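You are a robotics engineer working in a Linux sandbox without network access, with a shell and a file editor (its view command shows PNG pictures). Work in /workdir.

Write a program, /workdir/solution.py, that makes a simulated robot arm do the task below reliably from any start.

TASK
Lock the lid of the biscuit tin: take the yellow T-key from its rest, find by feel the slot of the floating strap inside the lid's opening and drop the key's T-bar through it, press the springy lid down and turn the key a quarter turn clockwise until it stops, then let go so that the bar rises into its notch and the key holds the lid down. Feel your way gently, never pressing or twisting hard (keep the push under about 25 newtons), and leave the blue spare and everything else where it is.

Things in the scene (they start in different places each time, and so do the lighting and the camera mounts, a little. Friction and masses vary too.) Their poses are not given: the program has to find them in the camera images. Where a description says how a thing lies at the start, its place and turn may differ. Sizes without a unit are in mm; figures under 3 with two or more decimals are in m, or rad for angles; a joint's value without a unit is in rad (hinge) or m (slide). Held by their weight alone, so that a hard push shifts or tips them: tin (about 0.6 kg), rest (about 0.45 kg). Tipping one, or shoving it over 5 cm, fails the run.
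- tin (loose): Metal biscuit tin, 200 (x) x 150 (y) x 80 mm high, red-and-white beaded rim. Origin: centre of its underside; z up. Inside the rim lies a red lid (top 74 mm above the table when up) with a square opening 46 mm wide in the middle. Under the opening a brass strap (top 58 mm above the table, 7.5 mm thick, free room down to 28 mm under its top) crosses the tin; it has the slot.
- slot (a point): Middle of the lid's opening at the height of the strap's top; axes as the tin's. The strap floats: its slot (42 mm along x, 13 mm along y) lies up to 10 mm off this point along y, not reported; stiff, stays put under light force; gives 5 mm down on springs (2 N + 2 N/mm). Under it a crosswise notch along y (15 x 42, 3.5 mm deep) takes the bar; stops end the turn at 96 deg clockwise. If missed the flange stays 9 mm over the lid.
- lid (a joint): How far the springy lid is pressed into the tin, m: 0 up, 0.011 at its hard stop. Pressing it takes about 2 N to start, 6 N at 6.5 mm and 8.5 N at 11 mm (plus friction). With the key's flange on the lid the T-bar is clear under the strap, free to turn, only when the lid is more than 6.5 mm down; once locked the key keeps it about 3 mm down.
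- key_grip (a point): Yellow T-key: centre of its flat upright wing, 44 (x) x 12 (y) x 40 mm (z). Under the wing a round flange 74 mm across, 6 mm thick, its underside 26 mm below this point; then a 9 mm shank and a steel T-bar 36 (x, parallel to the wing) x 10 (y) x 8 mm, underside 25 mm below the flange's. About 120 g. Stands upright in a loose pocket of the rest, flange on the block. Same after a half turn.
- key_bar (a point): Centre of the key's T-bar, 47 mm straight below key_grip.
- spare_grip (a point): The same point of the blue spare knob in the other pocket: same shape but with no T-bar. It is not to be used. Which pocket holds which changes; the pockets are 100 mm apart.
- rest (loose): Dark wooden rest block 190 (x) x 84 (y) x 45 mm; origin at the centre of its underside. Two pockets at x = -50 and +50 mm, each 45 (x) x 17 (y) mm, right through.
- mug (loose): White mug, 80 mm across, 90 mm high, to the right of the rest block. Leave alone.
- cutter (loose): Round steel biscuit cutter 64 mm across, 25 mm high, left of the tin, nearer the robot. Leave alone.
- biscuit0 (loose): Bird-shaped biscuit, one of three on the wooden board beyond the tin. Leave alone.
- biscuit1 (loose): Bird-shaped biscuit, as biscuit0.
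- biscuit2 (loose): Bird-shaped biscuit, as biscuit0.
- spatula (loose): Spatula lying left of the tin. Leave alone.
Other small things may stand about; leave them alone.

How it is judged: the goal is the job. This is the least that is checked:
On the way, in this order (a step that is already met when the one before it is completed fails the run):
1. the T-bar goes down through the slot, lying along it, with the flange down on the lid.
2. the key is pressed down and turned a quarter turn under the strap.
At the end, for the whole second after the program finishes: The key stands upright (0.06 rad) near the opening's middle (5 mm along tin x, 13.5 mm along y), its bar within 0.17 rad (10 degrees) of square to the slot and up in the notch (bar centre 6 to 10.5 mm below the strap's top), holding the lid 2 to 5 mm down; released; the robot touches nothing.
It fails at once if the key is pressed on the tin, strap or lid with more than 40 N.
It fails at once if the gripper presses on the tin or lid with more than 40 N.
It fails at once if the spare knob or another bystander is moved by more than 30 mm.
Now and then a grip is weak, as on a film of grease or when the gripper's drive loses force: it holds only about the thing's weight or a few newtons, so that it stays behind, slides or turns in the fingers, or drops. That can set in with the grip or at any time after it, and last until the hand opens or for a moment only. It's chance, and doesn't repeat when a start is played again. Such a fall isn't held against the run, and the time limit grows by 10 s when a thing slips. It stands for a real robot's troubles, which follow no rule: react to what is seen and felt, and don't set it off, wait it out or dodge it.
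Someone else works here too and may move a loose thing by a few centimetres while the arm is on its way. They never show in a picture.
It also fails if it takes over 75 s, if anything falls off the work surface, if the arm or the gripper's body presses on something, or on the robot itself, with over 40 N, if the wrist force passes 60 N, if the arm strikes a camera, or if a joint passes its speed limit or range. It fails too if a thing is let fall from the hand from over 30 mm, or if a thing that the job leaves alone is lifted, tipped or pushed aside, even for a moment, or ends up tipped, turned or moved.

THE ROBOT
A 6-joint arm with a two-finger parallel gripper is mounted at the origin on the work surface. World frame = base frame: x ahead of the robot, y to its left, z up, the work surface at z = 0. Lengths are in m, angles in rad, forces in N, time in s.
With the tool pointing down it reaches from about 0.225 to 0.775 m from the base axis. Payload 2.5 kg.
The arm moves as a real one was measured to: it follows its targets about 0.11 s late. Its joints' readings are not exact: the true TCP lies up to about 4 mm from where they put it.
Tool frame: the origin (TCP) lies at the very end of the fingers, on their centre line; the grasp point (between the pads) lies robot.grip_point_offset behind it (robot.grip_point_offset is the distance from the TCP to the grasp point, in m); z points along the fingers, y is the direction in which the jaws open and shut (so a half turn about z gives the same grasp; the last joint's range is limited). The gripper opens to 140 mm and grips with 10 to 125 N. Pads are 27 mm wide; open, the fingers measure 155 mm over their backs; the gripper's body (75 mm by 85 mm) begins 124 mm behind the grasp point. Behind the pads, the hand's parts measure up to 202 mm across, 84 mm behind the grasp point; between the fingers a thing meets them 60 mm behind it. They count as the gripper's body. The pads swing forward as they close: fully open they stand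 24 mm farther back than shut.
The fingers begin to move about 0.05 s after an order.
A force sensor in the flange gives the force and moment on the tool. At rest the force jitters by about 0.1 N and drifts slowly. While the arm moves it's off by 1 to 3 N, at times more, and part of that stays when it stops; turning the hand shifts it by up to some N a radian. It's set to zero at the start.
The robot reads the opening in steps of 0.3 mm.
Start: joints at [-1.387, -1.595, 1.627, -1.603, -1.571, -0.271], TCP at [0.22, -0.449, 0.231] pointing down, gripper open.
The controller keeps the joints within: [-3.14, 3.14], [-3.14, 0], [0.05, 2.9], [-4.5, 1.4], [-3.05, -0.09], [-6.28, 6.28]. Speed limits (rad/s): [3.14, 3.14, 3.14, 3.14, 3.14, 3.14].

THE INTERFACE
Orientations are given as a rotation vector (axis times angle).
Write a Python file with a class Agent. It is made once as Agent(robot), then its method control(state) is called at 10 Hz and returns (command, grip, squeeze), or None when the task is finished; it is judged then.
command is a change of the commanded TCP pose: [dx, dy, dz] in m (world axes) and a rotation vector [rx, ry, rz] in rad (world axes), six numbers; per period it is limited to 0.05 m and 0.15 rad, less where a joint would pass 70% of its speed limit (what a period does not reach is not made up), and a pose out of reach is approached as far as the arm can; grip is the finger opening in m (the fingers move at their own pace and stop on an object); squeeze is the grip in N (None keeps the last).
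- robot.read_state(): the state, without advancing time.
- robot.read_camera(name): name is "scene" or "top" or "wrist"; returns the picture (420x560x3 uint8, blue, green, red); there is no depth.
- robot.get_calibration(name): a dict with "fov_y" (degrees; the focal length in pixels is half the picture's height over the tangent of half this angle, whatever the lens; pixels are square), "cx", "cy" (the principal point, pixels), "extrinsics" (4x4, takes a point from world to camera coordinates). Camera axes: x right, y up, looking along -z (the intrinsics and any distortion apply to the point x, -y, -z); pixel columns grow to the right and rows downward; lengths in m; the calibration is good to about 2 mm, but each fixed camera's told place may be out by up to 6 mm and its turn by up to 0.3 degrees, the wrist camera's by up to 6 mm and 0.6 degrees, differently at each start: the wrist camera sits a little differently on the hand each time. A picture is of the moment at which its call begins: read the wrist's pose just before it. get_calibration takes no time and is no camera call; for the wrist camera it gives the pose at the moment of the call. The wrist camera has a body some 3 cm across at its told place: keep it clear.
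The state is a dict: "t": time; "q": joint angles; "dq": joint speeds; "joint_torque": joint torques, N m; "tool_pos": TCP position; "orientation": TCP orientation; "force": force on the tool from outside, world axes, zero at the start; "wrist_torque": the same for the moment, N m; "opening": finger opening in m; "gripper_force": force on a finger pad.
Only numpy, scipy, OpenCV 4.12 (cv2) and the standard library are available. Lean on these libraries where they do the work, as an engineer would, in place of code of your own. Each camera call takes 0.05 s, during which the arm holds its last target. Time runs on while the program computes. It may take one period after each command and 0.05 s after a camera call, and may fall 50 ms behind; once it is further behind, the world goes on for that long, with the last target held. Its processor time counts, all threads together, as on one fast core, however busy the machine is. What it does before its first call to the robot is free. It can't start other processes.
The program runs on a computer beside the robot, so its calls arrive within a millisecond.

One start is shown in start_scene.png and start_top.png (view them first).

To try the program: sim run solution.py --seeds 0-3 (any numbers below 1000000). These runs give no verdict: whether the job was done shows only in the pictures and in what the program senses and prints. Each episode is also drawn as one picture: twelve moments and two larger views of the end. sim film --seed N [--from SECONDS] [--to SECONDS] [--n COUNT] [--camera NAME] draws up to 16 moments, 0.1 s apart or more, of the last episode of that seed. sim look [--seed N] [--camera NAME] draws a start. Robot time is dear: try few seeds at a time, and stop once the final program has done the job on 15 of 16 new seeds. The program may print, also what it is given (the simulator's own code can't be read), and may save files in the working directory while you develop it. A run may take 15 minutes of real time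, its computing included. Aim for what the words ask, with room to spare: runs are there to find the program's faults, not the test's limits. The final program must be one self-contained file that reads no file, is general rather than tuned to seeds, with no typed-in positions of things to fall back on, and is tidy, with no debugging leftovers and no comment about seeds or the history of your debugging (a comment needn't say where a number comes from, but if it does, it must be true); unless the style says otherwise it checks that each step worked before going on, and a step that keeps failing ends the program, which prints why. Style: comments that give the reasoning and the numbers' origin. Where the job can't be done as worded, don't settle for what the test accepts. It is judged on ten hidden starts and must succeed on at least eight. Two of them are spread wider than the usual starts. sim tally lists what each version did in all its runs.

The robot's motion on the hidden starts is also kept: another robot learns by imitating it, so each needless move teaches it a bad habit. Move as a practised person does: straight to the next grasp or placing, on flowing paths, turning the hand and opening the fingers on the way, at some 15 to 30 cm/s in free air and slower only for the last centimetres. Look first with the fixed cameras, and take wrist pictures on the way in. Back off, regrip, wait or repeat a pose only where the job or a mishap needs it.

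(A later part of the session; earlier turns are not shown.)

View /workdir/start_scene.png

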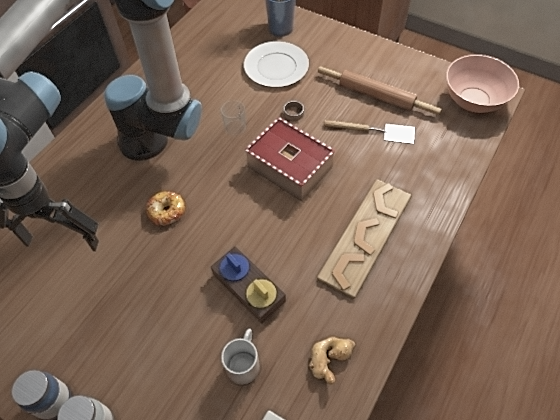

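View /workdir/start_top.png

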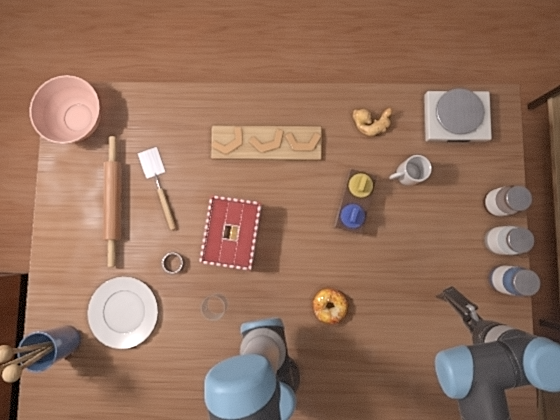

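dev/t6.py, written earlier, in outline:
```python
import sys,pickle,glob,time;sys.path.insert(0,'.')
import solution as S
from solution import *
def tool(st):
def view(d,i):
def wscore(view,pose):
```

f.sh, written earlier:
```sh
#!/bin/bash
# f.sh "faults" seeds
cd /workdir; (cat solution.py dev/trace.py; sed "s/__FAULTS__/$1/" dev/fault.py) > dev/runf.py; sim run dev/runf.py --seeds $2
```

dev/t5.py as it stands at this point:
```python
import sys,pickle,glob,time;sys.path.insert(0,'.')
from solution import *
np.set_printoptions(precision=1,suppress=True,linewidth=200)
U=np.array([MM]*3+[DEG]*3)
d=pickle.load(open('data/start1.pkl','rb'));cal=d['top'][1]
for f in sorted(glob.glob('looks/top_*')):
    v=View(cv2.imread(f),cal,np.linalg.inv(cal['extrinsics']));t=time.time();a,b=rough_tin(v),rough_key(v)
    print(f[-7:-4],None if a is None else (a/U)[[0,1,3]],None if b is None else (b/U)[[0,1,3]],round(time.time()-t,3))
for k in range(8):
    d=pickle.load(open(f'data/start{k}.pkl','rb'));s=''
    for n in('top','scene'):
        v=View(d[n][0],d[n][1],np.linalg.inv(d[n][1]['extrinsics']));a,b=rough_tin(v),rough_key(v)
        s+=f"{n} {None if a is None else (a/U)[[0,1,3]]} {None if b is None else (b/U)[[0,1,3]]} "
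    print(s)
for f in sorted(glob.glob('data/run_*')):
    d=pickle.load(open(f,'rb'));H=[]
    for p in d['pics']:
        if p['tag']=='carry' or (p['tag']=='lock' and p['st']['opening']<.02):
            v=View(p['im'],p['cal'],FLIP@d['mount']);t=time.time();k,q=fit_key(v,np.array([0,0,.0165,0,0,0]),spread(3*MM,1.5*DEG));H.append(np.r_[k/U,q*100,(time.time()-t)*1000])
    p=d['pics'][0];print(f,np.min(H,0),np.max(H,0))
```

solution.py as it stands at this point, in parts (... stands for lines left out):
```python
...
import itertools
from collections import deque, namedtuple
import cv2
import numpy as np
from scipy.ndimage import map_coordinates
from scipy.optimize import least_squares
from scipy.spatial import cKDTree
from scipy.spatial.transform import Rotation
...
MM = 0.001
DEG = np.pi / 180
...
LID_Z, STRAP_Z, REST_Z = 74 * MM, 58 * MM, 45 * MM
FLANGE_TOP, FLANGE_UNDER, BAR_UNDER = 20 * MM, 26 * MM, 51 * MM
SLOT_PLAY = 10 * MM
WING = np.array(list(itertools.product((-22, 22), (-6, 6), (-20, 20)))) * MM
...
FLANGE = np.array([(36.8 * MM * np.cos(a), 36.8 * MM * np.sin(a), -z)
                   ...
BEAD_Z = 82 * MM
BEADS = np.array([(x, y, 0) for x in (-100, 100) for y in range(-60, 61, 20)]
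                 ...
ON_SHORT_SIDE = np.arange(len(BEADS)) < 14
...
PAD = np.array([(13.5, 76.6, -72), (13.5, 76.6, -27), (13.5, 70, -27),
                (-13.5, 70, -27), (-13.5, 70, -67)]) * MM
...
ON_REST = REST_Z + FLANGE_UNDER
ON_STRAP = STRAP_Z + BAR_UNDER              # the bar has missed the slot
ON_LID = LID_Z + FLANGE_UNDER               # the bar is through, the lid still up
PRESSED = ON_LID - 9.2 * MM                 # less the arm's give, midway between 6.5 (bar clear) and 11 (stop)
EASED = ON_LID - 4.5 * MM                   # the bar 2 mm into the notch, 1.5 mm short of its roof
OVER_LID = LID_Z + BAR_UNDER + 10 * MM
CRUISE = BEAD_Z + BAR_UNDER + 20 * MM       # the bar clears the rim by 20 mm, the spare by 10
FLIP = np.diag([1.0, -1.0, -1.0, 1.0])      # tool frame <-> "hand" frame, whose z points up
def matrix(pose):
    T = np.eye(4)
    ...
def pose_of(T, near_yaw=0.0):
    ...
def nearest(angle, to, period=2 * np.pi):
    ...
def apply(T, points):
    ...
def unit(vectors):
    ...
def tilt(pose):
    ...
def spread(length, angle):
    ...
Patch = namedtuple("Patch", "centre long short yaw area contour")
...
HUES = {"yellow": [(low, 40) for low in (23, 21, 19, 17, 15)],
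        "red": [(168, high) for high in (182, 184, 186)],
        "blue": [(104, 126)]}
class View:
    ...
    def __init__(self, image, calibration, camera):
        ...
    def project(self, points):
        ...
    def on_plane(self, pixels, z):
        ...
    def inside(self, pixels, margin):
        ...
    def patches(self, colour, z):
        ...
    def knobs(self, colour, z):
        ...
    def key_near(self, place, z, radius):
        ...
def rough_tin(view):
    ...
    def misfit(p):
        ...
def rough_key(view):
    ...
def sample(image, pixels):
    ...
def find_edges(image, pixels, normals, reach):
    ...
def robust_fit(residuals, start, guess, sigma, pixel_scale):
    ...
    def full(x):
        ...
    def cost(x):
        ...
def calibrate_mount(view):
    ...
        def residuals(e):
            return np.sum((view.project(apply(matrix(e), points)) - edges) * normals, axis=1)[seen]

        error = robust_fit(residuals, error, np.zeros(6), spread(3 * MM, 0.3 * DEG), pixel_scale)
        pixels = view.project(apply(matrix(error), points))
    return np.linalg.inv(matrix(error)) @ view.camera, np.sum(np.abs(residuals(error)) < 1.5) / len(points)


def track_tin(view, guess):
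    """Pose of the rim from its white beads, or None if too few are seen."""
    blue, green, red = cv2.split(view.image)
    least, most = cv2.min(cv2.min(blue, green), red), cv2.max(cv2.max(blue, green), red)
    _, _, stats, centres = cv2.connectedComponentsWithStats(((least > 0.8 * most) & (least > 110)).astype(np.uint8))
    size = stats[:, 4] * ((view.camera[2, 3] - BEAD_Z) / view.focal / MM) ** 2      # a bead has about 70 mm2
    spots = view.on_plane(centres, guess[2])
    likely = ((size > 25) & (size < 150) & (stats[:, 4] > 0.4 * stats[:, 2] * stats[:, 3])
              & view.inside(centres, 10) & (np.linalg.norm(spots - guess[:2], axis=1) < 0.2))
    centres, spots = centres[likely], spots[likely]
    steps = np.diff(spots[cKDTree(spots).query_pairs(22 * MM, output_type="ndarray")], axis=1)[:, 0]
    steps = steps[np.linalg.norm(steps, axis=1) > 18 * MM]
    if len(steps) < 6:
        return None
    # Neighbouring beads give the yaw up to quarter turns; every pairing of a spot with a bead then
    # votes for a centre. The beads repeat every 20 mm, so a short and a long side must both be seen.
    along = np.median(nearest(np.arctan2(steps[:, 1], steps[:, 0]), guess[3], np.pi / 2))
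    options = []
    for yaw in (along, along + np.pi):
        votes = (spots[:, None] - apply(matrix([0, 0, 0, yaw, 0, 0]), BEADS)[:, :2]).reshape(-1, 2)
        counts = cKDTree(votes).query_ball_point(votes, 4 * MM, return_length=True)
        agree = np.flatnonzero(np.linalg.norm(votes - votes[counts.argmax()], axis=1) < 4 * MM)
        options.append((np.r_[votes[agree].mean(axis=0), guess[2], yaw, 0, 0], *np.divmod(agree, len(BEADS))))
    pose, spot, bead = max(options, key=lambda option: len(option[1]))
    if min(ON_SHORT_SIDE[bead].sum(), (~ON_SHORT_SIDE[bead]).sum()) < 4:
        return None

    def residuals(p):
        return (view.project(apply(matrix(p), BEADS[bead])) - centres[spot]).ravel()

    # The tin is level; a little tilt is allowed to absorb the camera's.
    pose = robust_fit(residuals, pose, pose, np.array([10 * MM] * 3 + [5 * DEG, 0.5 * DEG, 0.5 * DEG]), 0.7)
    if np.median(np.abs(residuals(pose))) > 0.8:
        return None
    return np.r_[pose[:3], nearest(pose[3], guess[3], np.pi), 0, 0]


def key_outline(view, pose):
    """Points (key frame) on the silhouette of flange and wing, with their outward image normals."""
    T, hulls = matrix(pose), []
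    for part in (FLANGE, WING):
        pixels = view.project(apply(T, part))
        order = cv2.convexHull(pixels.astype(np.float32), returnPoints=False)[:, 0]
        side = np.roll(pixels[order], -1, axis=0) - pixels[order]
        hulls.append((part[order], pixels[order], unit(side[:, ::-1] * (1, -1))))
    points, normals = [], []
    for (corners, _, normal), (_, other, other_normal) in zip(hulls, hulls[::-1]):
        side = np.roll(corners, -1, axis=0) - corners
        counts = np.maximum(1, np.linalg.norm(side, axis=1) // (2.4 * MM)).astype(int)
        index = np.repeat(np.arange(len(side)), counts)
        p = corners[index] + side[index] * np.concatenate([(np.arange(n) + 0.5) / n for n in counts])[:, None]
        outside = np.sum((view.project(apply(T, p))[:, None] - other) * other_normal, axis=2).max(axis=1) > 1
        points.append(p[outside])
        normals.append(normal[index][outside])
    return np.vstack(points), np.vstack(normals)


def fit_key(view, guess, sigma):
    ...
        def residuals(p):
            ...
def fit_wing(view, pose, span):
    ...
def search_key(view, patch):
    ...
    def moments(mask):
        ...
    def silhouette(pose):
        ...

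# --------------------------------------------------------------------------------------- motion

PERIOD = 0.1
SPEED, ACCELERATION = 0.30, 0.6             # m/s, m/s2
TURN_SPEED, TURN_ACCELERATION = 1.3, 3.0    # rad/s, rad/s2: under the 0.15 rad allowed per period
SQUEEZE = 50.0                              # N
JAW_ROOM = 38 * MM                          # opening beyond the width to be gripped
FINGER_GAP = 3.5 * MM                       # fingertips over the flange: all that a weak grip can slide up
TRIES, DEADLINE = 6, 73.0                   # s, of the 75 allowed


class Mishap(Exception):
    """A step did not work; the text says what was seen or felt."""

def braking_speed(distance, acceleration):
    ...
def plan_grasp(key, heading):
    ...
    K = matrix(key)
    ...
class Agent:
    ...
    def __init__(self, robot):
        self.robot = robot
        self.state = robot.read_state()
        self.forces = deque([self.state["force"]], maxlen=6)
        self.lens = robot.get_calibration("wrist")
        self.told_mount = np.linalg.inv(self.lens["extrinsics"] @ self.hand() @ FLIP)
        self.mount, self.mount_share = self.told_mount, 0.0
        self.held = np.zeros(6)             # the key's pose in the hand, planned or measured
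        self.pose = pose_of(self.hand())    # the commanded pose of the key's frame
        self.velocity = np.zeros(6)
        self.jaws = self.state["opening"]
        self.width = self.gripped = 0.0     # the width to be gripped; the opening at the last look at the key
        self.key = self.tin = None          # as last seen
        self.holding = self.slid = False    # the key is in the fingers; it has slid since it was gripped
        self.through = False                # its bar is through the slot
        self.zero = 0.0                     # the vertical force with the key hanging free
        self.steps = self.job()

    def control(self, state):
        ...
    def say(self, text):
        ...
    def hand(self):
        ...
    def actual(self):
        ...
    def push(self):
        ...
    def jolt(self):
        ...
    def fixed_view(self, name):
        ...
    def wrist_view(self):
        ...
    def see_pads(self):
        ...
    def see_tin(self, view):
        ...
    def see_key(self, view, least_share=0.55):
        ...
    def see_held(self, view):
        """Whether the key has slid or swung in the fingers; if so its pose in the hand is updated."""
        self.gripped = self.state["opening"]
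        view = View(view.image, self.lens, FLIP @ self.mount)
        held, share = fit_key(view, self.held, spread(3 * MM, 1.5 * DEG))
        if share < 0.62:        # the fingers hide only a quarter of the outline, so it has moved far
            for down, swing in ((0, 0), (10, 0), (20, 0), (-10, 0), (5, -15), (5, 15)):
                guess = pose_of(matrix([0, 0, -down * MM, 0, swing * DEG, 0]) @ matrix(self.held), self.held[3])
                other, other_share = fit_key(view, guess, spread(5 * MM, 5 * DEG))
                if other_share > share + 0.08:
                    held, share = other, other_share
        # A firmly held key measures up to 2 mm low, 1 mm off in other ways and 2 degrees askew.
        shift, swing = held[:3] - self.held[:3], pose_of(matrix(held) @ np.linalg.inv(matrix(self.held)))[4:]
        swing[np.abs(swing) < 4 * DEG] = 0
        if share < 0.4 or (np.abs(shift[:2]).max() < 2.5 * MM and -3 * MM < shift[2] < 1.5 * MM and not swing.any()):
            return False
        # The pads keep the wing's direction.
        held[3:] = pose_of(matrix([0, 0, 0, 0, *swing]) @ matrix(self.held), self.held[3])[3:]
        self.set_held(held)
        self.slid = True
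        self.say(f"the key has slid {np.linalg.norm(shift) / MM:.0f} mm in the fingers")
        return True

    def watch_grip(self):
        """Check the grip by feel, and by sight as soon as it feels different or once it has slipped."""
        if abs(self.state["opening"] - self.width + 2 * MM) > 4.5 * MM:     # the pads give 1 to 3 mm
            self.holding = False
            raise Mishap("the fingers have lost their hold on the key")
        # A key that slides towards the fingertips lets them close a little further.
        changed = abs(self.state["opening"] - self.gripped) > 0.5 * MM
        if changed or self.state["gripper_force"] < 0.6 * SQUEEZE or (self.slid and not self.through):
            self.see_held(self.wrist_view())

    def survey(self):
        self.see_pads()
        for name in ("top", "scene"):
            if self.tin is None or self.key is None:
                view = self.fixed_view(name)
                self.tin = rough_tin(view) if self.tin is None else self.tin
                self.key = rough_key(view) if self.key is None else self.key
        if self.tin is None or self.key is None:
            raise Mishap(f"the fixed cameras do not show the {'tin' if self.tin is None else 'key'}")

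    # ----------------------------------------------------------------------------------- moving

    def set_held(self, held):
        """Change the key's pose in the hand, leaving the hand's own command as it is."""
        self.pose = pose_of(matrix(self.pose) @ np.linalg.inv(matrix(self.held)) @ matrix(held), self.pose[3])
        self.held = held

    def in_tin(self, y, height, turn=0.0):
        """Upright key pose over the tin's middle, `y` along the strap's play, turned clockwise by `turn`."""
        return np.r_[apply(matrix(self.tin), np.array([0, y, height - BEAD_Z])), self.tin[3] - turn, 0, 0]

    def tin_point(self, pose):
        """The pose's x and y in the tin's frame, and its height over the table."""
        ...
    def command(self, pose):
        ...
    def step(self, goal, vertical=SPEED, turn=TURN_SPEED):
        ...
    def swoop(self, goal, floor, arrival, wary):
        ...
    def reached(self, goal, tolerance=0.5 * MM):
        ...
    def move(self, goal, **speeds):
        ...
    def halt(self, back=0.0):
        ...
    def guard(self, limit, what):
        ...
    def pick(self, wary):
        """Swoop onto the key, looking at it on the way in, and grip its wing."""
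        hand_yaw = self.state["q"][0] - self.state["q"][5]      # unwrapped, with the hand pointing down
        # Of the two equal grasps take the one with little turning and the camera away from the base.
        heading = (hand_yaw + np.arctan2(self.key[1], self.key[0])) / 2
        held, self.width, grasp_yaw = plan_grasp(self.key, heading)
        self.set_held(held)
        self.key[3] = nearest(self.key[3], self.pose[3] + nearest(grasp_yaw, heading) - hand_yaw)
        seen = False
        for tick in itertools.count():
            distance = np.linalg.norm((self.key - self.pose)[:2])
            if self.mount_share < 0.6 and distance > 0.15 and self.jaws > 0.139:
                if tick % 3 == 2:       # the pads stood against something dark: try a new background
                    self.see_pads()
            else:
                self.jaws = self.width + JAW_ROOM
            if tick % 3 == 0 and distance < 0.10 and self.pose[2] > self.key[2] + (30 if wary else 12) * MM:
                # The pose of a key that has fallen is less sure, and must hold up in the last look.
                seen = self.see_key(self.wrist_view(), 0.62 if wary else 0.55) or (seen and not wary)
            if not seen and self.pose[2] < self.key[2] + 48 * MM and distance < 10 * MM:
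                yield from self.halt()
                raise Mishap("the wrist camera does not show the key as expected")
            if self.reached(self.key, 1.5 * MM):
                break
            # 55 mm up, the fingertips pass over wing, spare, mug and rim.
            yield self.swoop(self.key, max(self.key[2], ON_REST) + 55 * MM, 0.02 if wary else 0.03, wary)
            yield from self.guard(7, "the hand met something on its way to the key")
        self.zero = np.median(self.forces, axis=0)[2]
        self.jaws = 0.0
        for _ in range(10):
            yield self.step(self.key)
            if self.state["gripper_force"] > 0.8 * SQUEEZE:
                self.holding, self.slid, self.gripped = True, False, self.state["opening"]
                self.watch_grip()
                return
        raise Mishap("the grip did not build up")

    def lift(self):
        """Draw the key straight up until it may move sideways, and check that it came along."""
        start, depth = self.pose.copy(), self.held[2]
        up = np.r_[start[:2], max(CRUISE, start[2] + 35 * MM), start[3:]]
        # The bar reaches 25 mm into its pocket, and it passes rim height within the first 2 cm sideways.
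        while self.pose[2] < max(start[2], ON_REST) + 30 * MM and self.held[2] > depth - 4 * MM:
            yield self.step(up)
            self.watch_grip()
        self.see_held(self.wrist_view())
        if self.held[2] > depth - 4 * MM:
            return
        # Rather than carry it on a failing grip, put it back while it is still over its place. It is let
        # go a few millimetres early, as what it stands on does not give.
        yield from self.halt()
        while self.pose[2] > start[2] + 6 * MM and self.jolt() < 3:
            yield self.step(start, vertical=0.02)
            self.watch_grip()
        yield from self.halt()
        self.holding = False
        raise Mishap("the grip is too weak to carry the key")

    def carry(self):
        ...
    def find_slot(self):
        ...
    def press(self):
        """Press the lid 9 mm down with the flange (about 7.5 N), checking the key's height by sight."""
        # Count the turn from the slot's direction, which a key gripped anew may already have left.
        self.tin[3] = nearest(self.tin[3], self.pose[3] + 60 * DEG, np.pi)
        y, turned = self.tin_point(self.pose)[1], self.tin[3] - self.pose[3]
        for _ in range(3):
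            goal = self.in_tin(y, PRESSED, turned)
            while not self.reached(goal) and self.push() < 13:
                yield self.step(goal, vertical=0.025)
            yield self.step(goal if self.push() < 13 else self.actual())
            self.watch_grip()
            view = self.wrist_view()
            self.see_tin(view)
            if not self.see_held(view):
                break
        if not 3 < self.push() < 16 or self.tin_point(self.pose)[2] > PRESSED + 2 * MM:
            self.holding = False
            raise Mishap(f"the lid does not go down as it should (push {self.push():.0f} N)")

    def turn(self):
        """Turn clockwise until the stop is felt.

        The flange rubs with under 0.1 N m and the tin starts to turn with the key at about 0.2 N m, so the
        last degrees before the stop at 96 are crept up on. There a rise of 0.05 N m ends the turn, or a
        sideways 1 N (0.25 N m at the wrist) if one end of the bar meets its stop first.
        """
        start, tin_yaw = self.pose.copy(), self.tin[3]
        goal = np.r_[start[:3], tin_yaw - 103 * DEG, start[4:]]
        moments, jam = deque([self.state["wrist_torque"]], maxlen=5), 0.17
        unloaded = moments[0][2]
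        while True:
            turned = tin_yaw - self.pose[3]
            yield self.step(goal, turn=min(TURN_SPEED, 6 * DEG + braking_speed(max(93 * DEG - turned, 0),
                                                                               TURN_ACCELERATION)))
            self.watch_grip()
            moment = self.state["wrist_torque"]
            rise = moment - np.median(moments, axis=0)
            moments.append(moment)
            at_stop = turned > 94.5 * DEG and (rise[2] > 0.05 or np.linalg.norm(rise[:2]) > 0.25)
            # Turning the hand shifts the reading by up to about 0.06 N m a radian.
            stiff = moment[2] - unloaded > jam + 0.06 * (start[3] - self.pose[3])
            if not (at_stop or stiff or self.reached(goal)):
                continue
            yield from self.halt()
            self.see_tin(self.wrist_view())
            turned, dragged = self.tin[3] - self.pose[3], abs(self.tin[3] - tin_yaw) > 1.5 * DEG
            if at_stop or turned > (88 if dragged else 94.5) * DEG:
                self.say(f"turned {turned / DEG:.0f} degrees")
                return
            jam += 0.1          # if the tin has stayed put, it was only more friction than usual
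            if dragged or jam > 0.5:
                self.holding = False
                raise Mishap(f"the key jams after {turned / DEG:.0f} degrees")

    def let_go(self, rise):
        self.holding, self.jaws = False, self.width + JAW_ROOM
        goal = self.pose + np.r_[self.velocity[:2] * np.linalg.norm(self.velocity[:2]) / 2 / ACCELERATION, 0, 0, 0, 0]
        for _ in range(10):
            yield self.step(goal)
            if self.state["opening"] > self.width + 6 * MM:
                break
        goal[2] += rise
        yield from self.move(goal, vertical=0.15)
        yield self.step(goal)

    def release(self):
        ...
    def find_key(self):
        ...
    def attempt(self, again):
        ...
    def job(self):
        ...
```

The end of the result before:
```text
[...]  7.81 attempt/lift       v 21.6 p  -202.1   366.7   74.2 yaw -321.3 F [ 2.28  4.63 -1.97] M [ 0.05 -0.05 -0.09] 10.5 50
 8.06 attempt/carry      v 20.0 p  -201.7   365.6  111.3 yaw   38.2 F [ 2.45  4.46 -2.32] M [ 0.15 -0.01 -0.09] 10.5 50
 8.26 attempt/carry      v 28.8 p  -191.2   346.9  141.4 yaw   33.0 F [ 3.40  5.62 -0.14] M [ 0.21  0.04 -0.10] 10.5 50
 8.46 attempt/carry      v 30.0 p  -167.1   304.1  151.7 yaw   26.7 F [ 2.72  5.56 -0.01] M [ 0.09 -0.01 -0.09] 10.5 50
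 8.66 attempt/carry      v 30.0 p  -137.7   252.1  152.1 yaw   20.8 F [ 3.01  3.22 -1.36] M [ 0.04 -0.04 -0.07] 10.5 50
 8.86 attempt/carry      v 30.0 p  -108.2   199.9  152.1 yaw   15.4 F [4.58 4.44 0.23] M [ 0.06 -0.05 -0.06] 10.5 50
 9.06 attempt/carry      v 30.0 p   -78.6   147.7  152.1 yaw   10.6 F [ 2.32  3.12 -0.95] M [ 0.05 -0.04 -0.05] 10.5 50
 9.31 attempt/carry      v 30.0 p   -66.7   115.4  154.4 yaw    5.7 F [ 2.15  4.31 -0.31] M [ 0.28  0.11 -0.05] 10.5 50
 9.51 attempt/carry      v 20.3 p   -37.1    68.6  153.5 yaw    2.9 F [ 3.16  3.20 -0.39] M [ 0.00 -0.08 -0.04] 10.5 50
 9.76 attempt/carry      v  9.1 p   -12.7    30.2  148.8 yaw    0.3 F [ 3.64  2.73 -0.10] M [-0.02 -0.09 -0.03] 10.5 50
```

```bash
cd /workdir; python3 - <<'E'
s=open('solution.py').read()
def rep(a,b):
    global s
    assert s.count(a)==1,a
    s=s.replace(a,b)
def between(a,b,new):
    global s
    i=s.index(a);j=s.index(b,i);s=s[:i]+new+s[j:]
rep('''        self.gripped = self.state["opening"]
        view =''','''        self.last_look = self.state
        view =''')
rep('''        # The pads keep the wing's direction.
''','''        if abs(shift[1]) < 2.5 * MM:        # the pads keep the wing's direction and, mostly, its middle
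            held[1] = self.held[1]
''')
between('''        # A key that slides towards the fingertips''','''    def survey(''','''        # A key that slides towards the fingertips lets them close a little further.
        change = {name: abs(self.state[name] - self.last_look[name]) for name in ("opening", "gripper_force", "t")}
        unsure = (self.slid or self.state["gripper_force"] < 15) and not self.through
        if change["opening"] > 0.5 * MM or change["gripper_force"] > 12 or (unsure and change["t"] > 0.2):
            self.see_held(self.wrist_view())

''')
rep('''        self.jaws = self.state["opening"]
        self.width = self.gripped = 0.0     # the width to be gripped; the opening at the last look at the key
''','''        self.jaws = self.state["opening"]
        self.width = 0.0                    # of the wing, the way it is gripped
        self.last_look = self.state         # when the key in the fingers was last checked by sight
''')
between('''        self.zero = np.median(self.forces''','''    def lift(self)''','''        self.zero = np.median(self.forces, axis=0)[2]
        for _ in range(3):
            self.jaws = 0.0
            for _ in range(6):      # closing takes about 0.3 s
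                yield self.step(self.key)
                if self.state["gripper_force"] > 0.7 * SQUEEZE:
                    self.holding, self.slid, self.last_look = True, False, self.state
                    self.watch_grip()
                    return
            if self.state["opening"] < self.width - 6 * MM:
                raise Mishap("the fingers closed on nothing")
            self.say("the grip does not build up: gripping again")
            self.jaws = self.width + 15 * MM
            for _ in range(2):
                yield self.step(self.key)
        raise Mishap("the grip stays weak")

''')
rep('''JAW_ROOM = 38 * MM                          # opening beyond the width to be gripped
''','')
rep('''                self.jaws = self.width + JAW_ROOM''','''                self.jaws = self.open_jaws()''')
rep('''False, self.width + JAW_ROOM''','''False, self.open_jaws()''')
rep('''    def in_tin(self''','''    def open_jaws(self):
        """Room on both sides of the wing, yet about as narrow as the flange, so that neighbours are safe."""
        return max(50 * MM, self.width + 24 * MM)

    def in_tin(self''')
between('''        for _ in range(3):
            goal = self.in_tin(y, PRESSED''','''    def turn(self)''','''        for _ in range(3):          # again only if the key has slid up in the fingers
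            goal = self.in_tin(y, PRESSED, turned)
            while not self.reached(goal) and self.push() < 13:
                yield self.step(goal, vertical=0.025)
            yield self.step(goal if self.push() < 13 else self.actual())
            view = self.wrist_view()
            self.see_tin(view)
            self.see_held(view)
            self.watch_grip()
            if self.tin_point(self.pose)[2] < PRESSED + 1.2 * MM and 3 < self.push() < 16:
                return
        self.holding = False
        raise Mishap(f"the lid does not go down as it should (push {self.push():.0f} N)")

''')
open('solution.py','w').write(s)
E
for s in $(seq 200 247); do f=$(sim look --seed $s --camera wrist | awk '{print $2}'); mv $f looks/wrist_$s.png; done
cat > dev/t9.py <<'E'
import sys;sys.path.insert(0,'dev')
from t6 import *
d=pickle.load(open('data/start1.pkl','rb'));cal=d['wrist'][1];C0=np.linalg.inv(tool(d['state']))@np.linalg.inv(cal['extrinsics']);A=[]
for f in sorted(glob.glob('looks/wrist_*')):
    C,q=calibrate_mount(View(cv2.imread(f),cal,C0));A.append(np.r_[(C-C0)[:3,3]/MM,Rotation.from_matrix(C[:3,:3]@C0[:3,:3].T).as_rotvec()/DEG,q*100])
A=np.array(A);print('mean',A.mean(0),'min',A.min(0),'max',A.max(0));print(np.sort(A[:,-1]))
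for f in sorted(glob.glob('data/run_*')):
    d=pickle.load(open(f,'rb'));R=[];ok=''
    for i,p in enumerate(d['pics']):
        if p['n']!='wrist': continue
        l=min(d['log'],key=lambda l:abs(l['st']['t']-p['st']['t']-.3));tin=l['tin']
        if np.linalg.norm(p['st']['tool_pos'][:2]-tin[:2])>.12: continue
        v=view(d,i);t=track_tin(v,tin);ok+='.x'[t is None]
        if t is None: continue
        px=v.project(apply(matrix(t),BEADS[:14]));px=px[v.inside(px,5)].round().astype(int);c=v.image[px[:,1],px[:,0]].astype(float)
        c=c[c.min(1)>90];R+=list(zip(c.min(1)/c.max(1),c.min(1)))
    if R: print(f,ok,np.percentile(np.array(R)*[100,1],[15,50],axis=0).T.ravel())
E
python3 dev/t9.py
```

```text
mean [-1.1  0.4 -1.2  0.   0.   0.1 83. ] min [-6.6 -3.6 -6.6 -0.2 -0.1 -0.4 75. ] max [ 4.3  5.3  3.2  0.3  0.2  0.5 96.9]
[75.  75.  75.  75.  75.  75.  75.  75.  76.6 76.6 76.6 76.6 76.6 78.1 78.1 78.1 78.1 78.1 79.7 79.7 79.7 81.2 81.2 81.2 81.2 82.8 82.8 82.8 82.8 84.4 85.9 87.5 87.5 87.5 87.5 87.5 87.5 89.1 89.1
 90.6 90.6 90.6 92.2 93.8 95.3 96.9 96.9 96.9]
data/run_393_200.pkl ...... [ 99.2  99.6 238.  244. ]
data/run_394_201.pkl ................ [ 98.3  98.7 225.  236. ]
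data/run_402_140.pkl ....... [ 99.6 100.  243.  246. ]
data/run_406_154.pkl ....... [ 99.6  99.6 243.  245. ]
data/run_409_106.pkl ...... [ 99.2  99.6 237.2 241.5]
data/run_428_30.pkl ........ [ 99.6 100.  243.  247. ]
data/run_434_230.pkl .............................. [ 99.2  99.6 240.  243. ]
data/run_456_14.pkl ...... [ 99.6  99.6 245.  246. ]
data/run_456_156.pkl ...................... [ 97.9  98.8 223.8 240. ]
data/run_458_233.pkl xxx... [ 99.6  99.6 244.  245. ]
data/run_475_219.pkl x....... [ 99.6 100.  241.  246. ]
data/run_477_104.pkl ...... [ 99.6  99.6 239.  243. ]
data/run_478_-53.pkl .................................................... [ 99.6 100.  246.  247. ]
data/run_491_-60.pkl ....... [ 98.3  99.6 236.1 245.5]
data/run_498_44.pkl ..x......................................x.. [ 99.6 100.  246.  247. ]
data/run_509_155.pkl ...... [ 98.1  99.2 224.6 238.5]
data/run_515_68.pkl ...... [ 99.6  99.6 245.  246. ]
data/run_519_107.pkl ............... [ 98.7  99.2 239.  244. ]
data/run_520_106.pkl ...... [ 99.2  99.6 244.  245. ]
data/run_524_111.pkl ....x.. [ 99.6  99.6 242.  245. ]
data/run_532_-45.pkl .................................................................... [ 99.6 100.  243.  245. ]
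```

```bash
cd /workdir; cat > dev/t10.py <<'E'
import sys;sys.path.insert(0,'dev')
from t6 import *
ims=[]
for f in sorted(glob.glob('data/run_*')):
    d=pickle.load(open(f,'rb'))
    for i,p in enumerate(d['pics']):
        if p['n']!='wrist': continue
        l=min(d['log'],key=lambda l:abs(l['st']['t']-p['st']['t']-.3));tin=l['tin']
        if np.linalg.norm(p['st']['tool_pos'][:2]-tin[:2])>.12: continue
        v=view(d,i)
        if track_tin(v,tin) is None:
            im=v.image.copy();mn=im.min(2);m=(mn>.8*im.max(2))&(mn>110);im[m]=(0,255,0);ims+=[v.image,im];print(f,i)
ims=ims[:16]
while len(ims)%4: ims.append(ims[0]*0)
cv2.imwrite('m.png',cv2.resize(np.vstack([np.hstack(ims[i:i+4]) for i in range(0,len(ims),4)]),None,fx=.85,fy=.85)) if ims else 0
E
python3 dev/t10.py
```

View /workdir/m.png

```text
data/run_458_233.pkl 11
data/run_458_233.pkl 12
data/run_458_233.pkl 13
data/run_475_219.pkl 11
data/run_498_44.pkl 9
data/run_498_44.pkl 48
data/run_524_111.pkl 11
```

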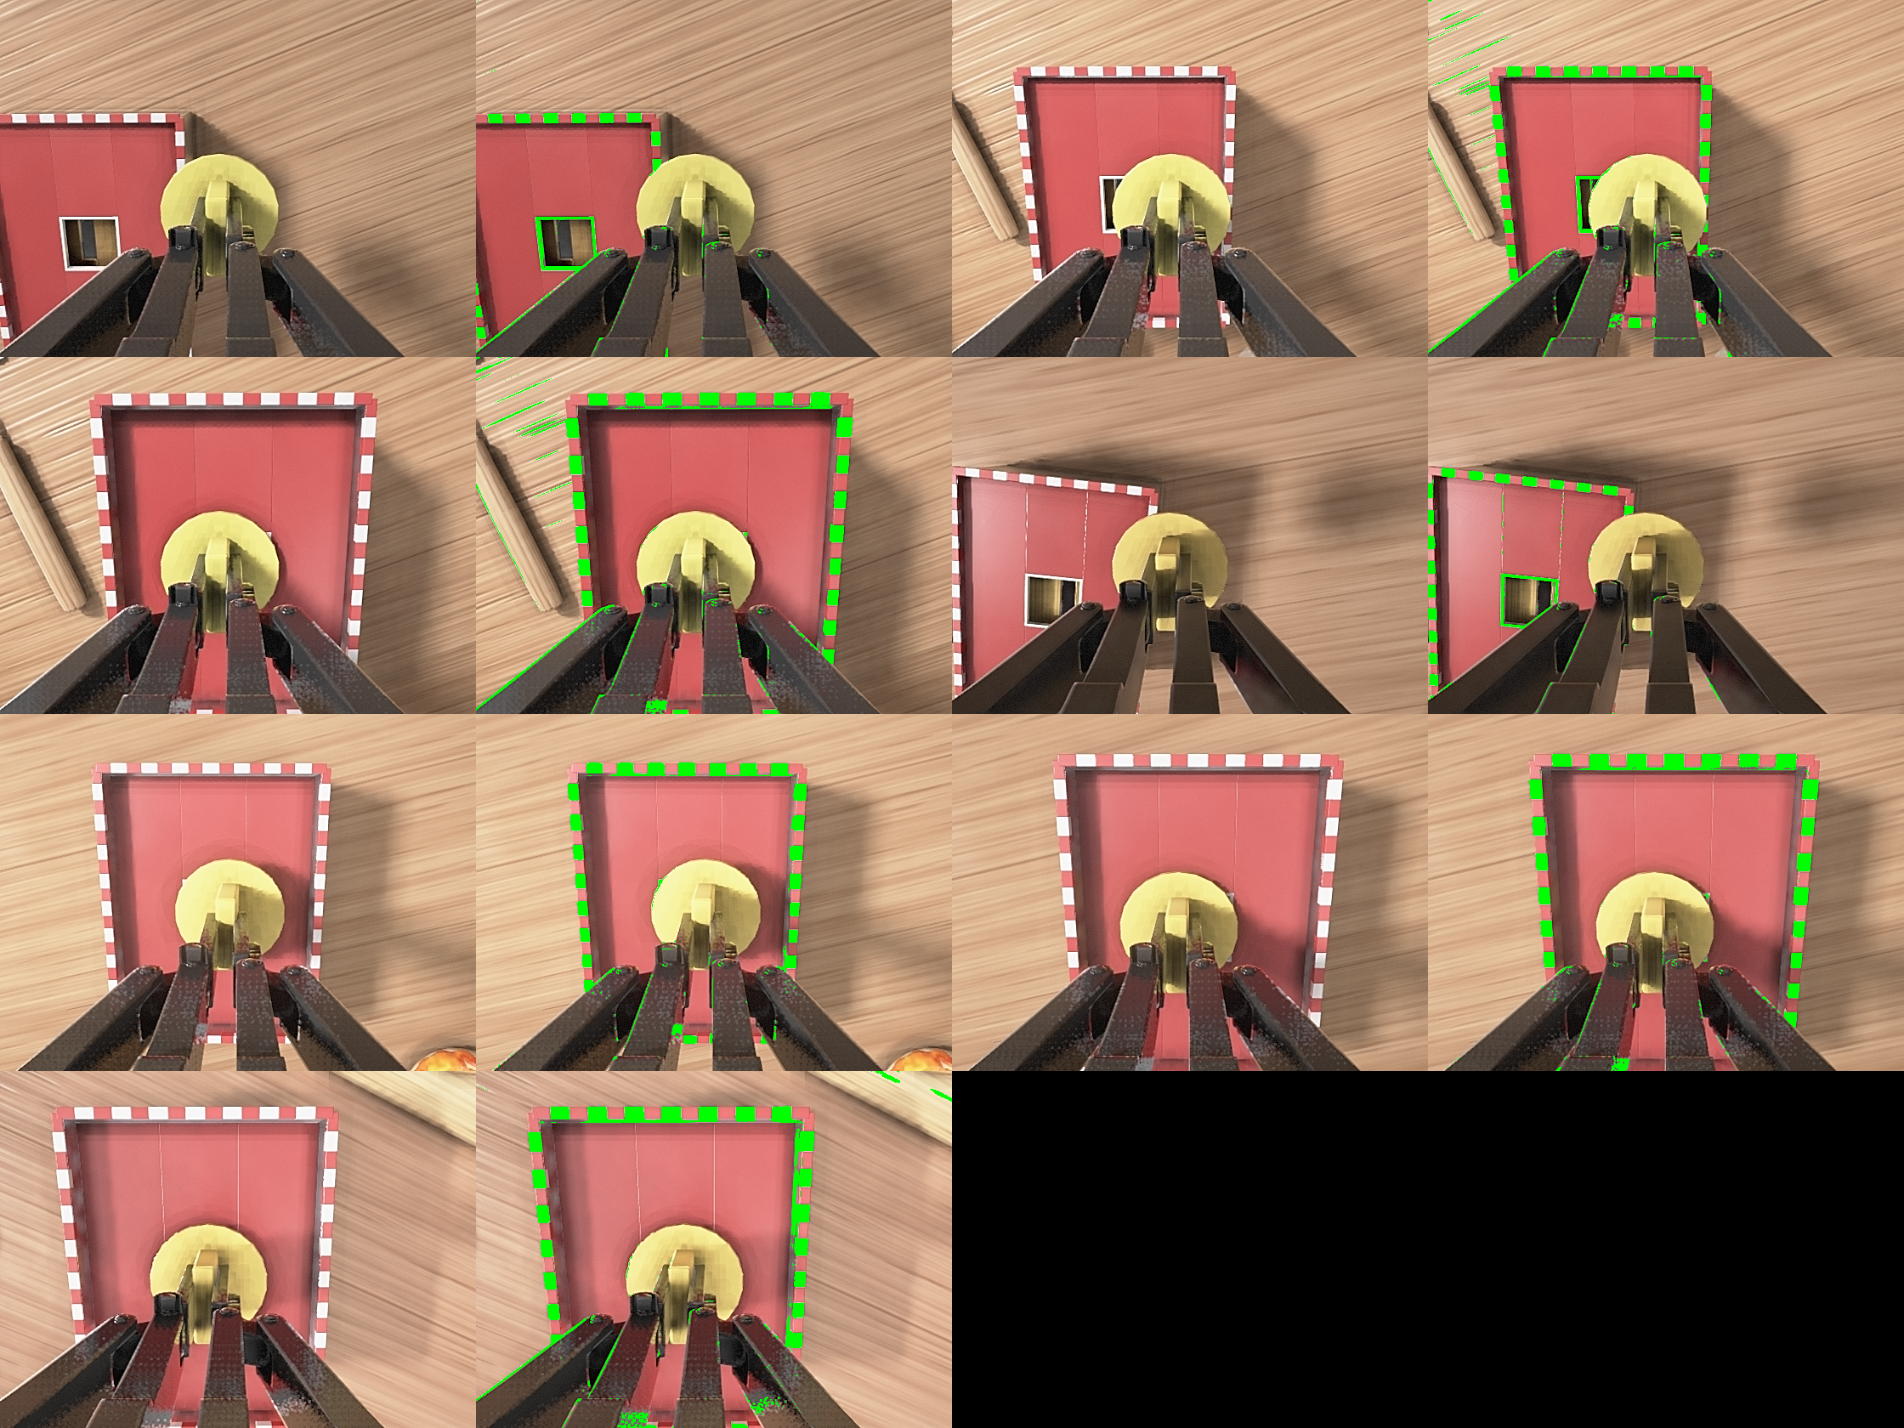

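```bash
cd /workdir; cp solution.py dev/prev.py; python3 - <<'E'
s=open('solution.py').read()
i=s.index('def track_tin(');j=s.index('def key_outline(')
s=s[:i]+'''def match_beads(view, white, guess):
    """The ways of laying the rim on the spots of the mask `white`: (pose, bead indices, their pixels)."""
    _, _, stats, centres = cv2.connectedComponentsWithStats(white)
    size = stats[:, 4] * ((view.camera[2, 3] - BEAD_Z) / view.focal / MM) ** 2      # a bead has about 70 mm2
    spots = view.on_plane(centres, guess[2])
    likely = ((size > 25) & (size < 150) & (stats[:, 4] > 0.4 * stats[:, 2] * stats[:, 3])
              & view.inside(centres, 10) & (np.linalg.norm(spots - guess[:2], axis=1) < 0.2))
    centres, spots = centres[likely], spots[likely]
    steps = np.diff(spots[cKDTree(spots).query_pairs(22 * MM, output_type="ndarray")], axis=1)[:, 0]
    steps = steps[np.linalg.norm(steps, axis=1) > 18 * MM]
    if len(steps) < 6:
        return
    # Neighbouring beads give the yaw up to quarter turns; every pairing of a spot with a bead then
    # votes for a centre.
    along = np.median(nearest(np.arctan2(steps[:, 1], steps[:, 0]), guess[3], np.pi / 2))
    for yaw in (along, along + np.pi):
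        votes = (spots[:, None] - apply(matrix([0, 0, 0, yaw, 0, 0]), BEADS)[:, :2]).reshape(-1, 2)
        counts = cKDTree(votes).query_ball_point(votes, 4 * MM, return_length=True)
        agree = np.flatnonzero(np.linalg.norm(votes - votes[counts.argmax()], axis=1) < 4 * MM)
        spot, bead = np.divmod(agree, len(BEADS))
        yield np.r_[votes[agree].mean(axis=0), guess[2], yaw, 0, 0], bead, centres[spot]


def track_tin(view, guess):
    """Pose of the rim from its white beads, or None if too few are seen."""
    blue, green, red = cv2.split(view.image)
    least, most = cv2.min(cv2.min(blue, green), red), cv2.max(cv2.max(blue, green), red)
    options = []
    for level in (180, 130, 215):       # beads in shadow need a low level, those beside glare a high one
        white = ((least > 0.82 * most) & (least > level)).astype(np.uint8)
        # The tin's inner wall can shine as a thin line that would join the beads.
        options += match_beads(view, cv2.morphologyEx(white, cv2.MORPH_OPEN, np.ones((5, 5), np.uint8)), guess)
    pose, bead, pixels = max(options, key=lambda option: len(option[1]), default=(None, [], None))
    # The beads repeat every 20 mm, so a short and a long side must both be seen.
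    if min(ON_SHORT_SIDE[bead].sum(), (~ON_SHORT_SIDE[bead]).sum()) < 4:
        return None

    def residuals(p):
        return (view.project(apply(matrix(p), BEADS[bead])) - pixels).ravel()

    # The tin is level; a little tilt is allowed to absorb the camera's.
    pose = robust_fit(residuals, pose, pose, np.array([10 * MM] * 3 + [5 * DEG, 0.5 * DEG, 0.5 * DEG]), 0.7)
    if np.median(np.abs(residuals(pose))) > 0.8:
        return None
    return np.r_[pose[:3], nearest(pose[3], guess[3], np.pi), 0, 0]


'''+s[j:]
open('solution.py','w').write(s)
E
cat > dev/t11.py <<'E'
import sys;sys.path.insert(0,'dev')
from t6 import *
import prev
D=[];n=[0,0,0];T=[]
for f in sorted(glob.glob('data/run_*')):
    d=pickle.load(open(f,'rb'))
    for i,p in enumerate(d['pics']):
        if p['n']!='wrist': continue
        l=min(d['log'],key=lambda l:abs(l['st']['t']-p['st']['t']-.3));tin=l['tin'];v=view(d,i)
        t=time.time();a=track_tin(v,tin);T.append(time.time()-t);b=prev.track_tin(v,tin)
        if np.linalg.norm(p['st']['tool_pos'][:2]-tin[:2])>.12:
            if a is not None and np.linalg.norm((a-d['log'][-1]['tin'])[:2])>.003: print('far',f,i,(a-d['log'][-1]['tin'])/U,(a-d['log'][0]['tin'])/U)
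            continue
        n[0]+=1;n[1]+=a is None;n[2]+=b is None
        if a is None: print('miss',f,i)
        elif b is not None: D.append((a-b)/U)
np.set_printoptions(precision=2);print(n,np.mean(D,0),np.abs(D).max(0),max(T),np.mean(T))
E
python3 dev/t11.py
```

```text
miss data/run_458_233.pkl 11
miss data/run_475_219.pkl 11
[339, 2, 7] [ 0.05 -0.03  0.19  0.    0.    0.  ] [0.27 0.3  0.79 0.08 0.   0.  ] 0.019423484802246094 0.011406312670026507
```

```bash
cd /workdir; rm data/run_*; dev/f.sh "[('carry',10,20,6)]" 22 | grep -v "^. run"; dev/f.sh "[('carry',13,20,6)]" 21 | grep -v "^. run"; cat solution.py dev/trace.py > dev/run.py; sim run dev/run.py --seeds 30-35 | grep -v drawn
```

```text
seed 22: stopped at 37.67 s: the program stopped with an error, or used up its computing time (37.67 s, 4.22 s of it while the program computed)
  peaks (forces smoothed over 0.04 s; joint_speed as a share of its limit): {'wrist_N': 8.09, 'joint_speed': 0.51}
  printed:
    Traceback (most recent call last):
      File "/workdir/dev/runf.py", line 955, in control
        c = Traced.control(s, st)
      File "/workdir/dev/runf.py", line 942, in control
        pickle.dump(dict(pics=s.pics, log=s.log, mount=getattr(s, 'mount', None)), open(name, 'wb'))
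        ~~~~~~~~~~~^^^^^^^^^^^^^^^^^^^^^^^^^^^^^^^^^^^^^^^^^^^^^^^^^^^^^^^^^^^^^^^^^^^^^^^^^^^^^^^^^
    OSError: [Errno 27] File too large
    FAULT ('carry', 10, 20, 6)
    fault on at 3.7 [-42.99 -61.73 155.09]
      3.9 s  the key has slid 28 mm in the fingers
      4.2 s  the key has slid 10 mm in the fingers
      4.5 s  the key has slid 6 mm in the fingers
      4.9 s  the key has slid 8 mm in the fingers
      5.5 s  the fingers have lost their hold on the key
      7.2 s  the key is found, leaning 72 degrees
     11.8 s  the key has slid 7 mm in the fingers
     12.7 s  the key has slid 10 mm in the fingers
     14.1 s  the key has slid 9 mm in the fingers
     17.9 s  the key has slid 2 mm in the fingers
     19.8 s  the bar did not drop through the slot
     20.4 s  the key has slid 11 mm in the fingers
     21.2 s  the key has slid 8 mm in the fingers
     21.6 s  the key has slid 9 mm in the fingers
     21.7 s  the key has slid 9 mm in the fingers
     21.9 s  the wrist camera does not show the tin where it was
     22.2 s  the key has slid 2 mm in the fingers
     22.8 s  the key has slid 11 mm in the fingers
     24.6 s  the key has slid 9 mm in the fingers
     24.8 s  the key has slid 9 mm in the fingers
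     25.0 s  the grip is too weak to carry the key
     26.8 s  the key is found, leaning 14 degrees
     33.7 s  through the slot, -6.4 mm off the middle
     36.5 s  turned 96 degrees
     37.6 s  locked: lid about 3.4 mm down, bar +2 degrees off square
    /workdir/data/run_532_-45.pkl cpu max 0.664
seed 22 drawn, picture: /workdir/pics/film_38_22.png
seed 21: ran (24.32 s, 0.87 s of it while the program computed)
  peaks (forces smoothed over 0.04 s; joint_speed as a share of its limit): {'wrist_N': 6.19, 'joint_speed': 0.58}
  printed:
    FAULT ('carry', 13, 20, 6)
    fault on at 4.5 [-89.59 109.63 153.03]
      4.7 s  the key has slid 23 mm in the fingers
      6.3 s  the fingers have lost their hold on the key
      7.9 s  the key is found, leaning 38 degrees
     15.5 s  through the slot, +1.8 mm off the middle
     16.5 s  the key is in the slot, leaning 0 degrees
     21.8 s  turned 95 degrees
     23.0 s  locked: lid about 3.8 mm down, bar -0 degrees off square
    /workdir/data/run_456_156.pkl cpu max 0.548
seed 21 drawn, picture: /workdir/pics/film_39_21.png
seed 30: ran (11.95 s)
  peaks (forces smoothed over 0.04 s; joint_speed as a share of its limit): {'wrist_N': 6.45, 'joint_speed': 0.41}
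  printed:
      6.8 s  through the slot, +5.5 mm off the middle
      9.4 s  turned 96 degrees
     10.6 s  locked: lid about 3.3 mm down, bar +3 degrees off square
    /workdir/data/run_427_13.pkl cpu max 0.09
seed 31: ran (13.2 s)
  peaks (forces smoothed over 0.04 s; joint_speed as a share of its limit): {'wrist_N': 6.82, 'joint_speed': 0.41}; upsets: ['tin was moved 18 mm at 4.1 s']
  printed:
      8.0 s  through the slot, +3.4 mm off the middle
     10.7 s  turned 96 degrees
     11.8 s  locked: lid about 3.8 mm down, bar +2 degrees off square
    /workdir/data/run_516_99.pkl cpu max 0.104
seed 32: ran (11.5 s)
  peaks (forces smoothed over 0.04 s; joint_speed as a share of its limit): {'wrist_N': 6.39, 'joint_speed': 0.41}
  printed:
      6.4 s  through the slot, +8.2 mm off the middle
      9.0 s  turned 95 degrees
     10.2 s  locked: lid about 4.2 mm down, bar -0 degrees off square
    /workdir/data/run_489_147.pkl cpu max 0.112
seed 33: ran (12.05 s)
  peaks (forces smoothed over 0.04 s; joint_speed as a share of its limit): {'wrist_N': 5.52, 'joint_speed': 0.41}; upsets: ['tin was moved 18 mm at 4.2 s']
  printed:
      7.0 s  through the slot, -5.6 mm off the middle
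      9.6 s  turned 95 degrees
     10.7 s  locked: lid about 3.9 mm down, bar +2 degrees off square
    /workdir/data/run_543_162.pkl cpu max 0.101
seed 34: ran (12.9 s)
  peaks (forces smoothed over 0.04 s; joint_speed as a share of its limit): {'wrist_N': 6.85, 'joint_speed': 0.41}
  printed:
      7.6 s  through the slot, -1.5 mm off the middle
     10.4 s  turned 96 degrees
     11.6 s  locked: lid about 3.8 mm down, bar +0 degrees off square
    /workdir/data/run_435_100.pkl cpu max 0.075
seed 35: ran (11.6 s)
  peaks (forces smoothed over 0.04 s; joint_speed as a share of its limit): {'wrist_N': 7.12, 'joint_speed': 0.41}; upsets: ['tin was moved 22 mm at 1.4 s']
  printed:
      6.1 s  through the slot, +5.4 mm off the middle
      9.1 s  turned 97 degrees
     10.2 s  locked: lid about 2.8 mm down, bar +1 degrees off square
    /workdir/data/run_484_7.pkl cpu max 0.076
6 run
```

View /workdir/pics/film_38_22.png

```bash
cd /workdir; sim film --seed 22 --from 3.6 --to 22 --n 16 --camera wrist; rm -f data/run_532*; python3 - <<'E'
import pickle,glob,numpy as np
np.set_printoptions(precision=2,suppress=True,linewidth=200)
for f in sorted(glob.glob('data/run_*')):
    d=pickle.load(open(f,'rb'));L=d['log']
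    sl=[((l['act'][2]-l['tin'][2])*1000+82,l['st']['force'][2]-l['zero']) for l in L if l['ph'].endswith('find_slot') and l['st']['force'][2]-l['zero']>2.5]
    tu=[l for l in L if 'turn' in l['ph']]
    sl=np.array(sl).reshape(-1,2)
    print(f,'strap top est',np.median(sl[:,0]+(sl[:,1]-2)/2) if len(sl) else None,'min slide F',sl[1:,1].min() if len(sl)>1 else 0,'press h',np.mean([(l['act'][2]-l['tin'][2])*1000+82 for l in tu]).round(1),'F',np.mean([l['st']['force'][2]-l['zero'] for l in tu[:8]]).round(1),'tin turn',np.degrees(L[-1]['tin'][3]-tu[0]['tin'][3]).round(2), 'shift',((L[-1]['tin']-tu[0]['tin'])[:2]*1000))
    print('   ',np.array([[np.degrees(l['tin'][3]-l['act'][3]),*(l['st']['wrist_torque']-tu[-8]['st']['wrist_torque'])] for l in tu[-6:]]).tolist().__repr__() if 0 else np.array([[np.degrees(l['tin'][3]-l['act'][3]),*(l['st']['wrist_torque']-tu[-8]['st']['wrist_torque'])] for l in tu[-4:]]).ravel())
E
```

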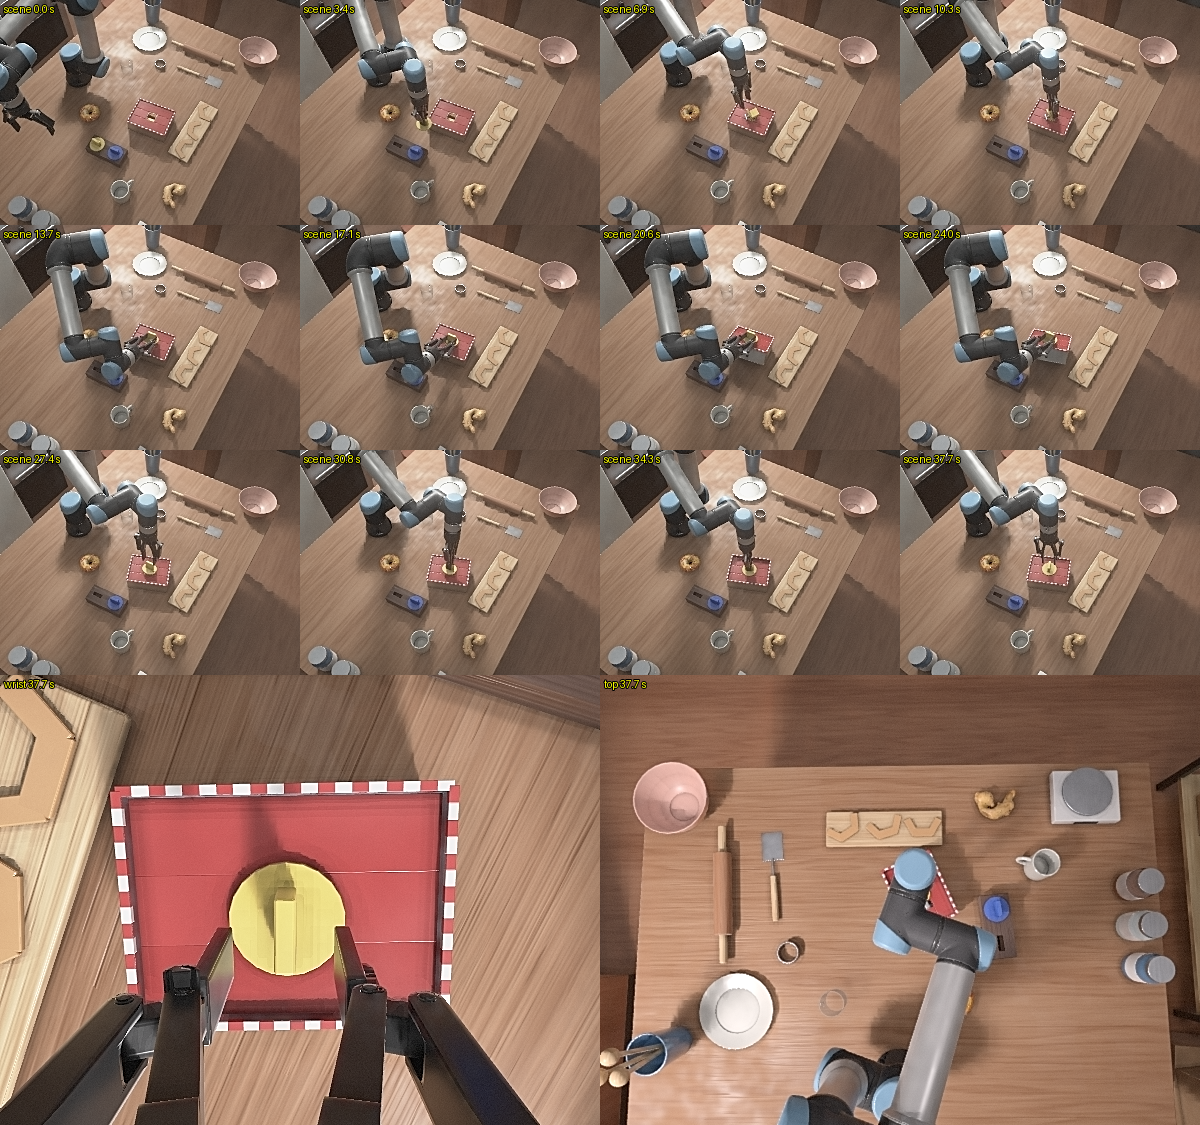

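```text
picture: /workdir/pics/part_0_22.png
data/run_427_13.pkl strap top est 109.25881531264348 min slide F 5.469576709512245 press h 91.4 F 7.8 tin turn -0.02 shift [ 0.58 -0.54]
    [93.89 -0.04 -0.01 -0.01 94.57 -0.03 -0.01 -0.01 95.19  0.02  0.18  0.02 95.79  0.03  0.42  0.03]
data/run_435_100.pkl strap top est 108.8361091271321 min slide F 3.6695871737136345 press h 91.2 F 7.6 tin turn 0.02 shift [-0.64 -0.01]
    [94.57 -0.    0.03  0.01 95.19 -0.    0.02  0.01 95.79  0.04  0.15  0.01 96.39  0.06  0.35  0.02]
data/run_456_156.pkl strap top est 108.9454213969029 min slide F 4.369125059337382 press h 91.9 F 5.2 tin turn 0.04 shift [-0.34 -0.43]
    [92.97 -0.01  0.07 -0.03 94.02 -0.01  0.07 -0.   94.7   0.15  0.23  0.01 95.31  0.3   0.39  0.01]
data/run_484_7.pkl strap top est 109.62262756018757 min slide F 4.842386140396439 press h 91.3 F 7.5 tin turn -0.06 shift [0.33 0.61]
    [95.19  0.01 -0.    0.01 95.79  0.01 -0.01  0.02 96.39 -0.01  0.01  0.03 96.99 -0.    0.02  0.12]
data/run_489_147.pkl strap top est 108.84711108105546 min slide F 4.555069382670171 press h 91.4 F 6.9 tin turn 0.02 shift [ 0.57 -0.6 ]
    [92.81  0.02  0.03 -0.01 93.89  0.02  0.04  0.01 94.58  0.09  0.13  0.01 95.19  0.19  0.31  0.03]
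data/run_516_99.pkl strap top est 108.96463047680471 min slide F 4.428056356276255 press h 91.3 F 7.0 tin turn 0.04 shift [-0.02 -0.25]
    [93.89  0.01  0.04  0.02 94.58  0.02  0.05  0.02 95.19  0.1   0.18  0.03 95.79  0.16  0.38  0.03]
data/run_543_162.pkl strap top est 107.636229590786 min slide F 3.750782760120728 press h 91.3 F 6.5 tin turn 0.07 shift [ 0.08 -0.39]
    [92.82  0.01  0.03 -0.01 93.9   0.01  0.05 -0.01 94.59  0.04  0.06  0.01 95.2   0.18  0.24  0.02]
```

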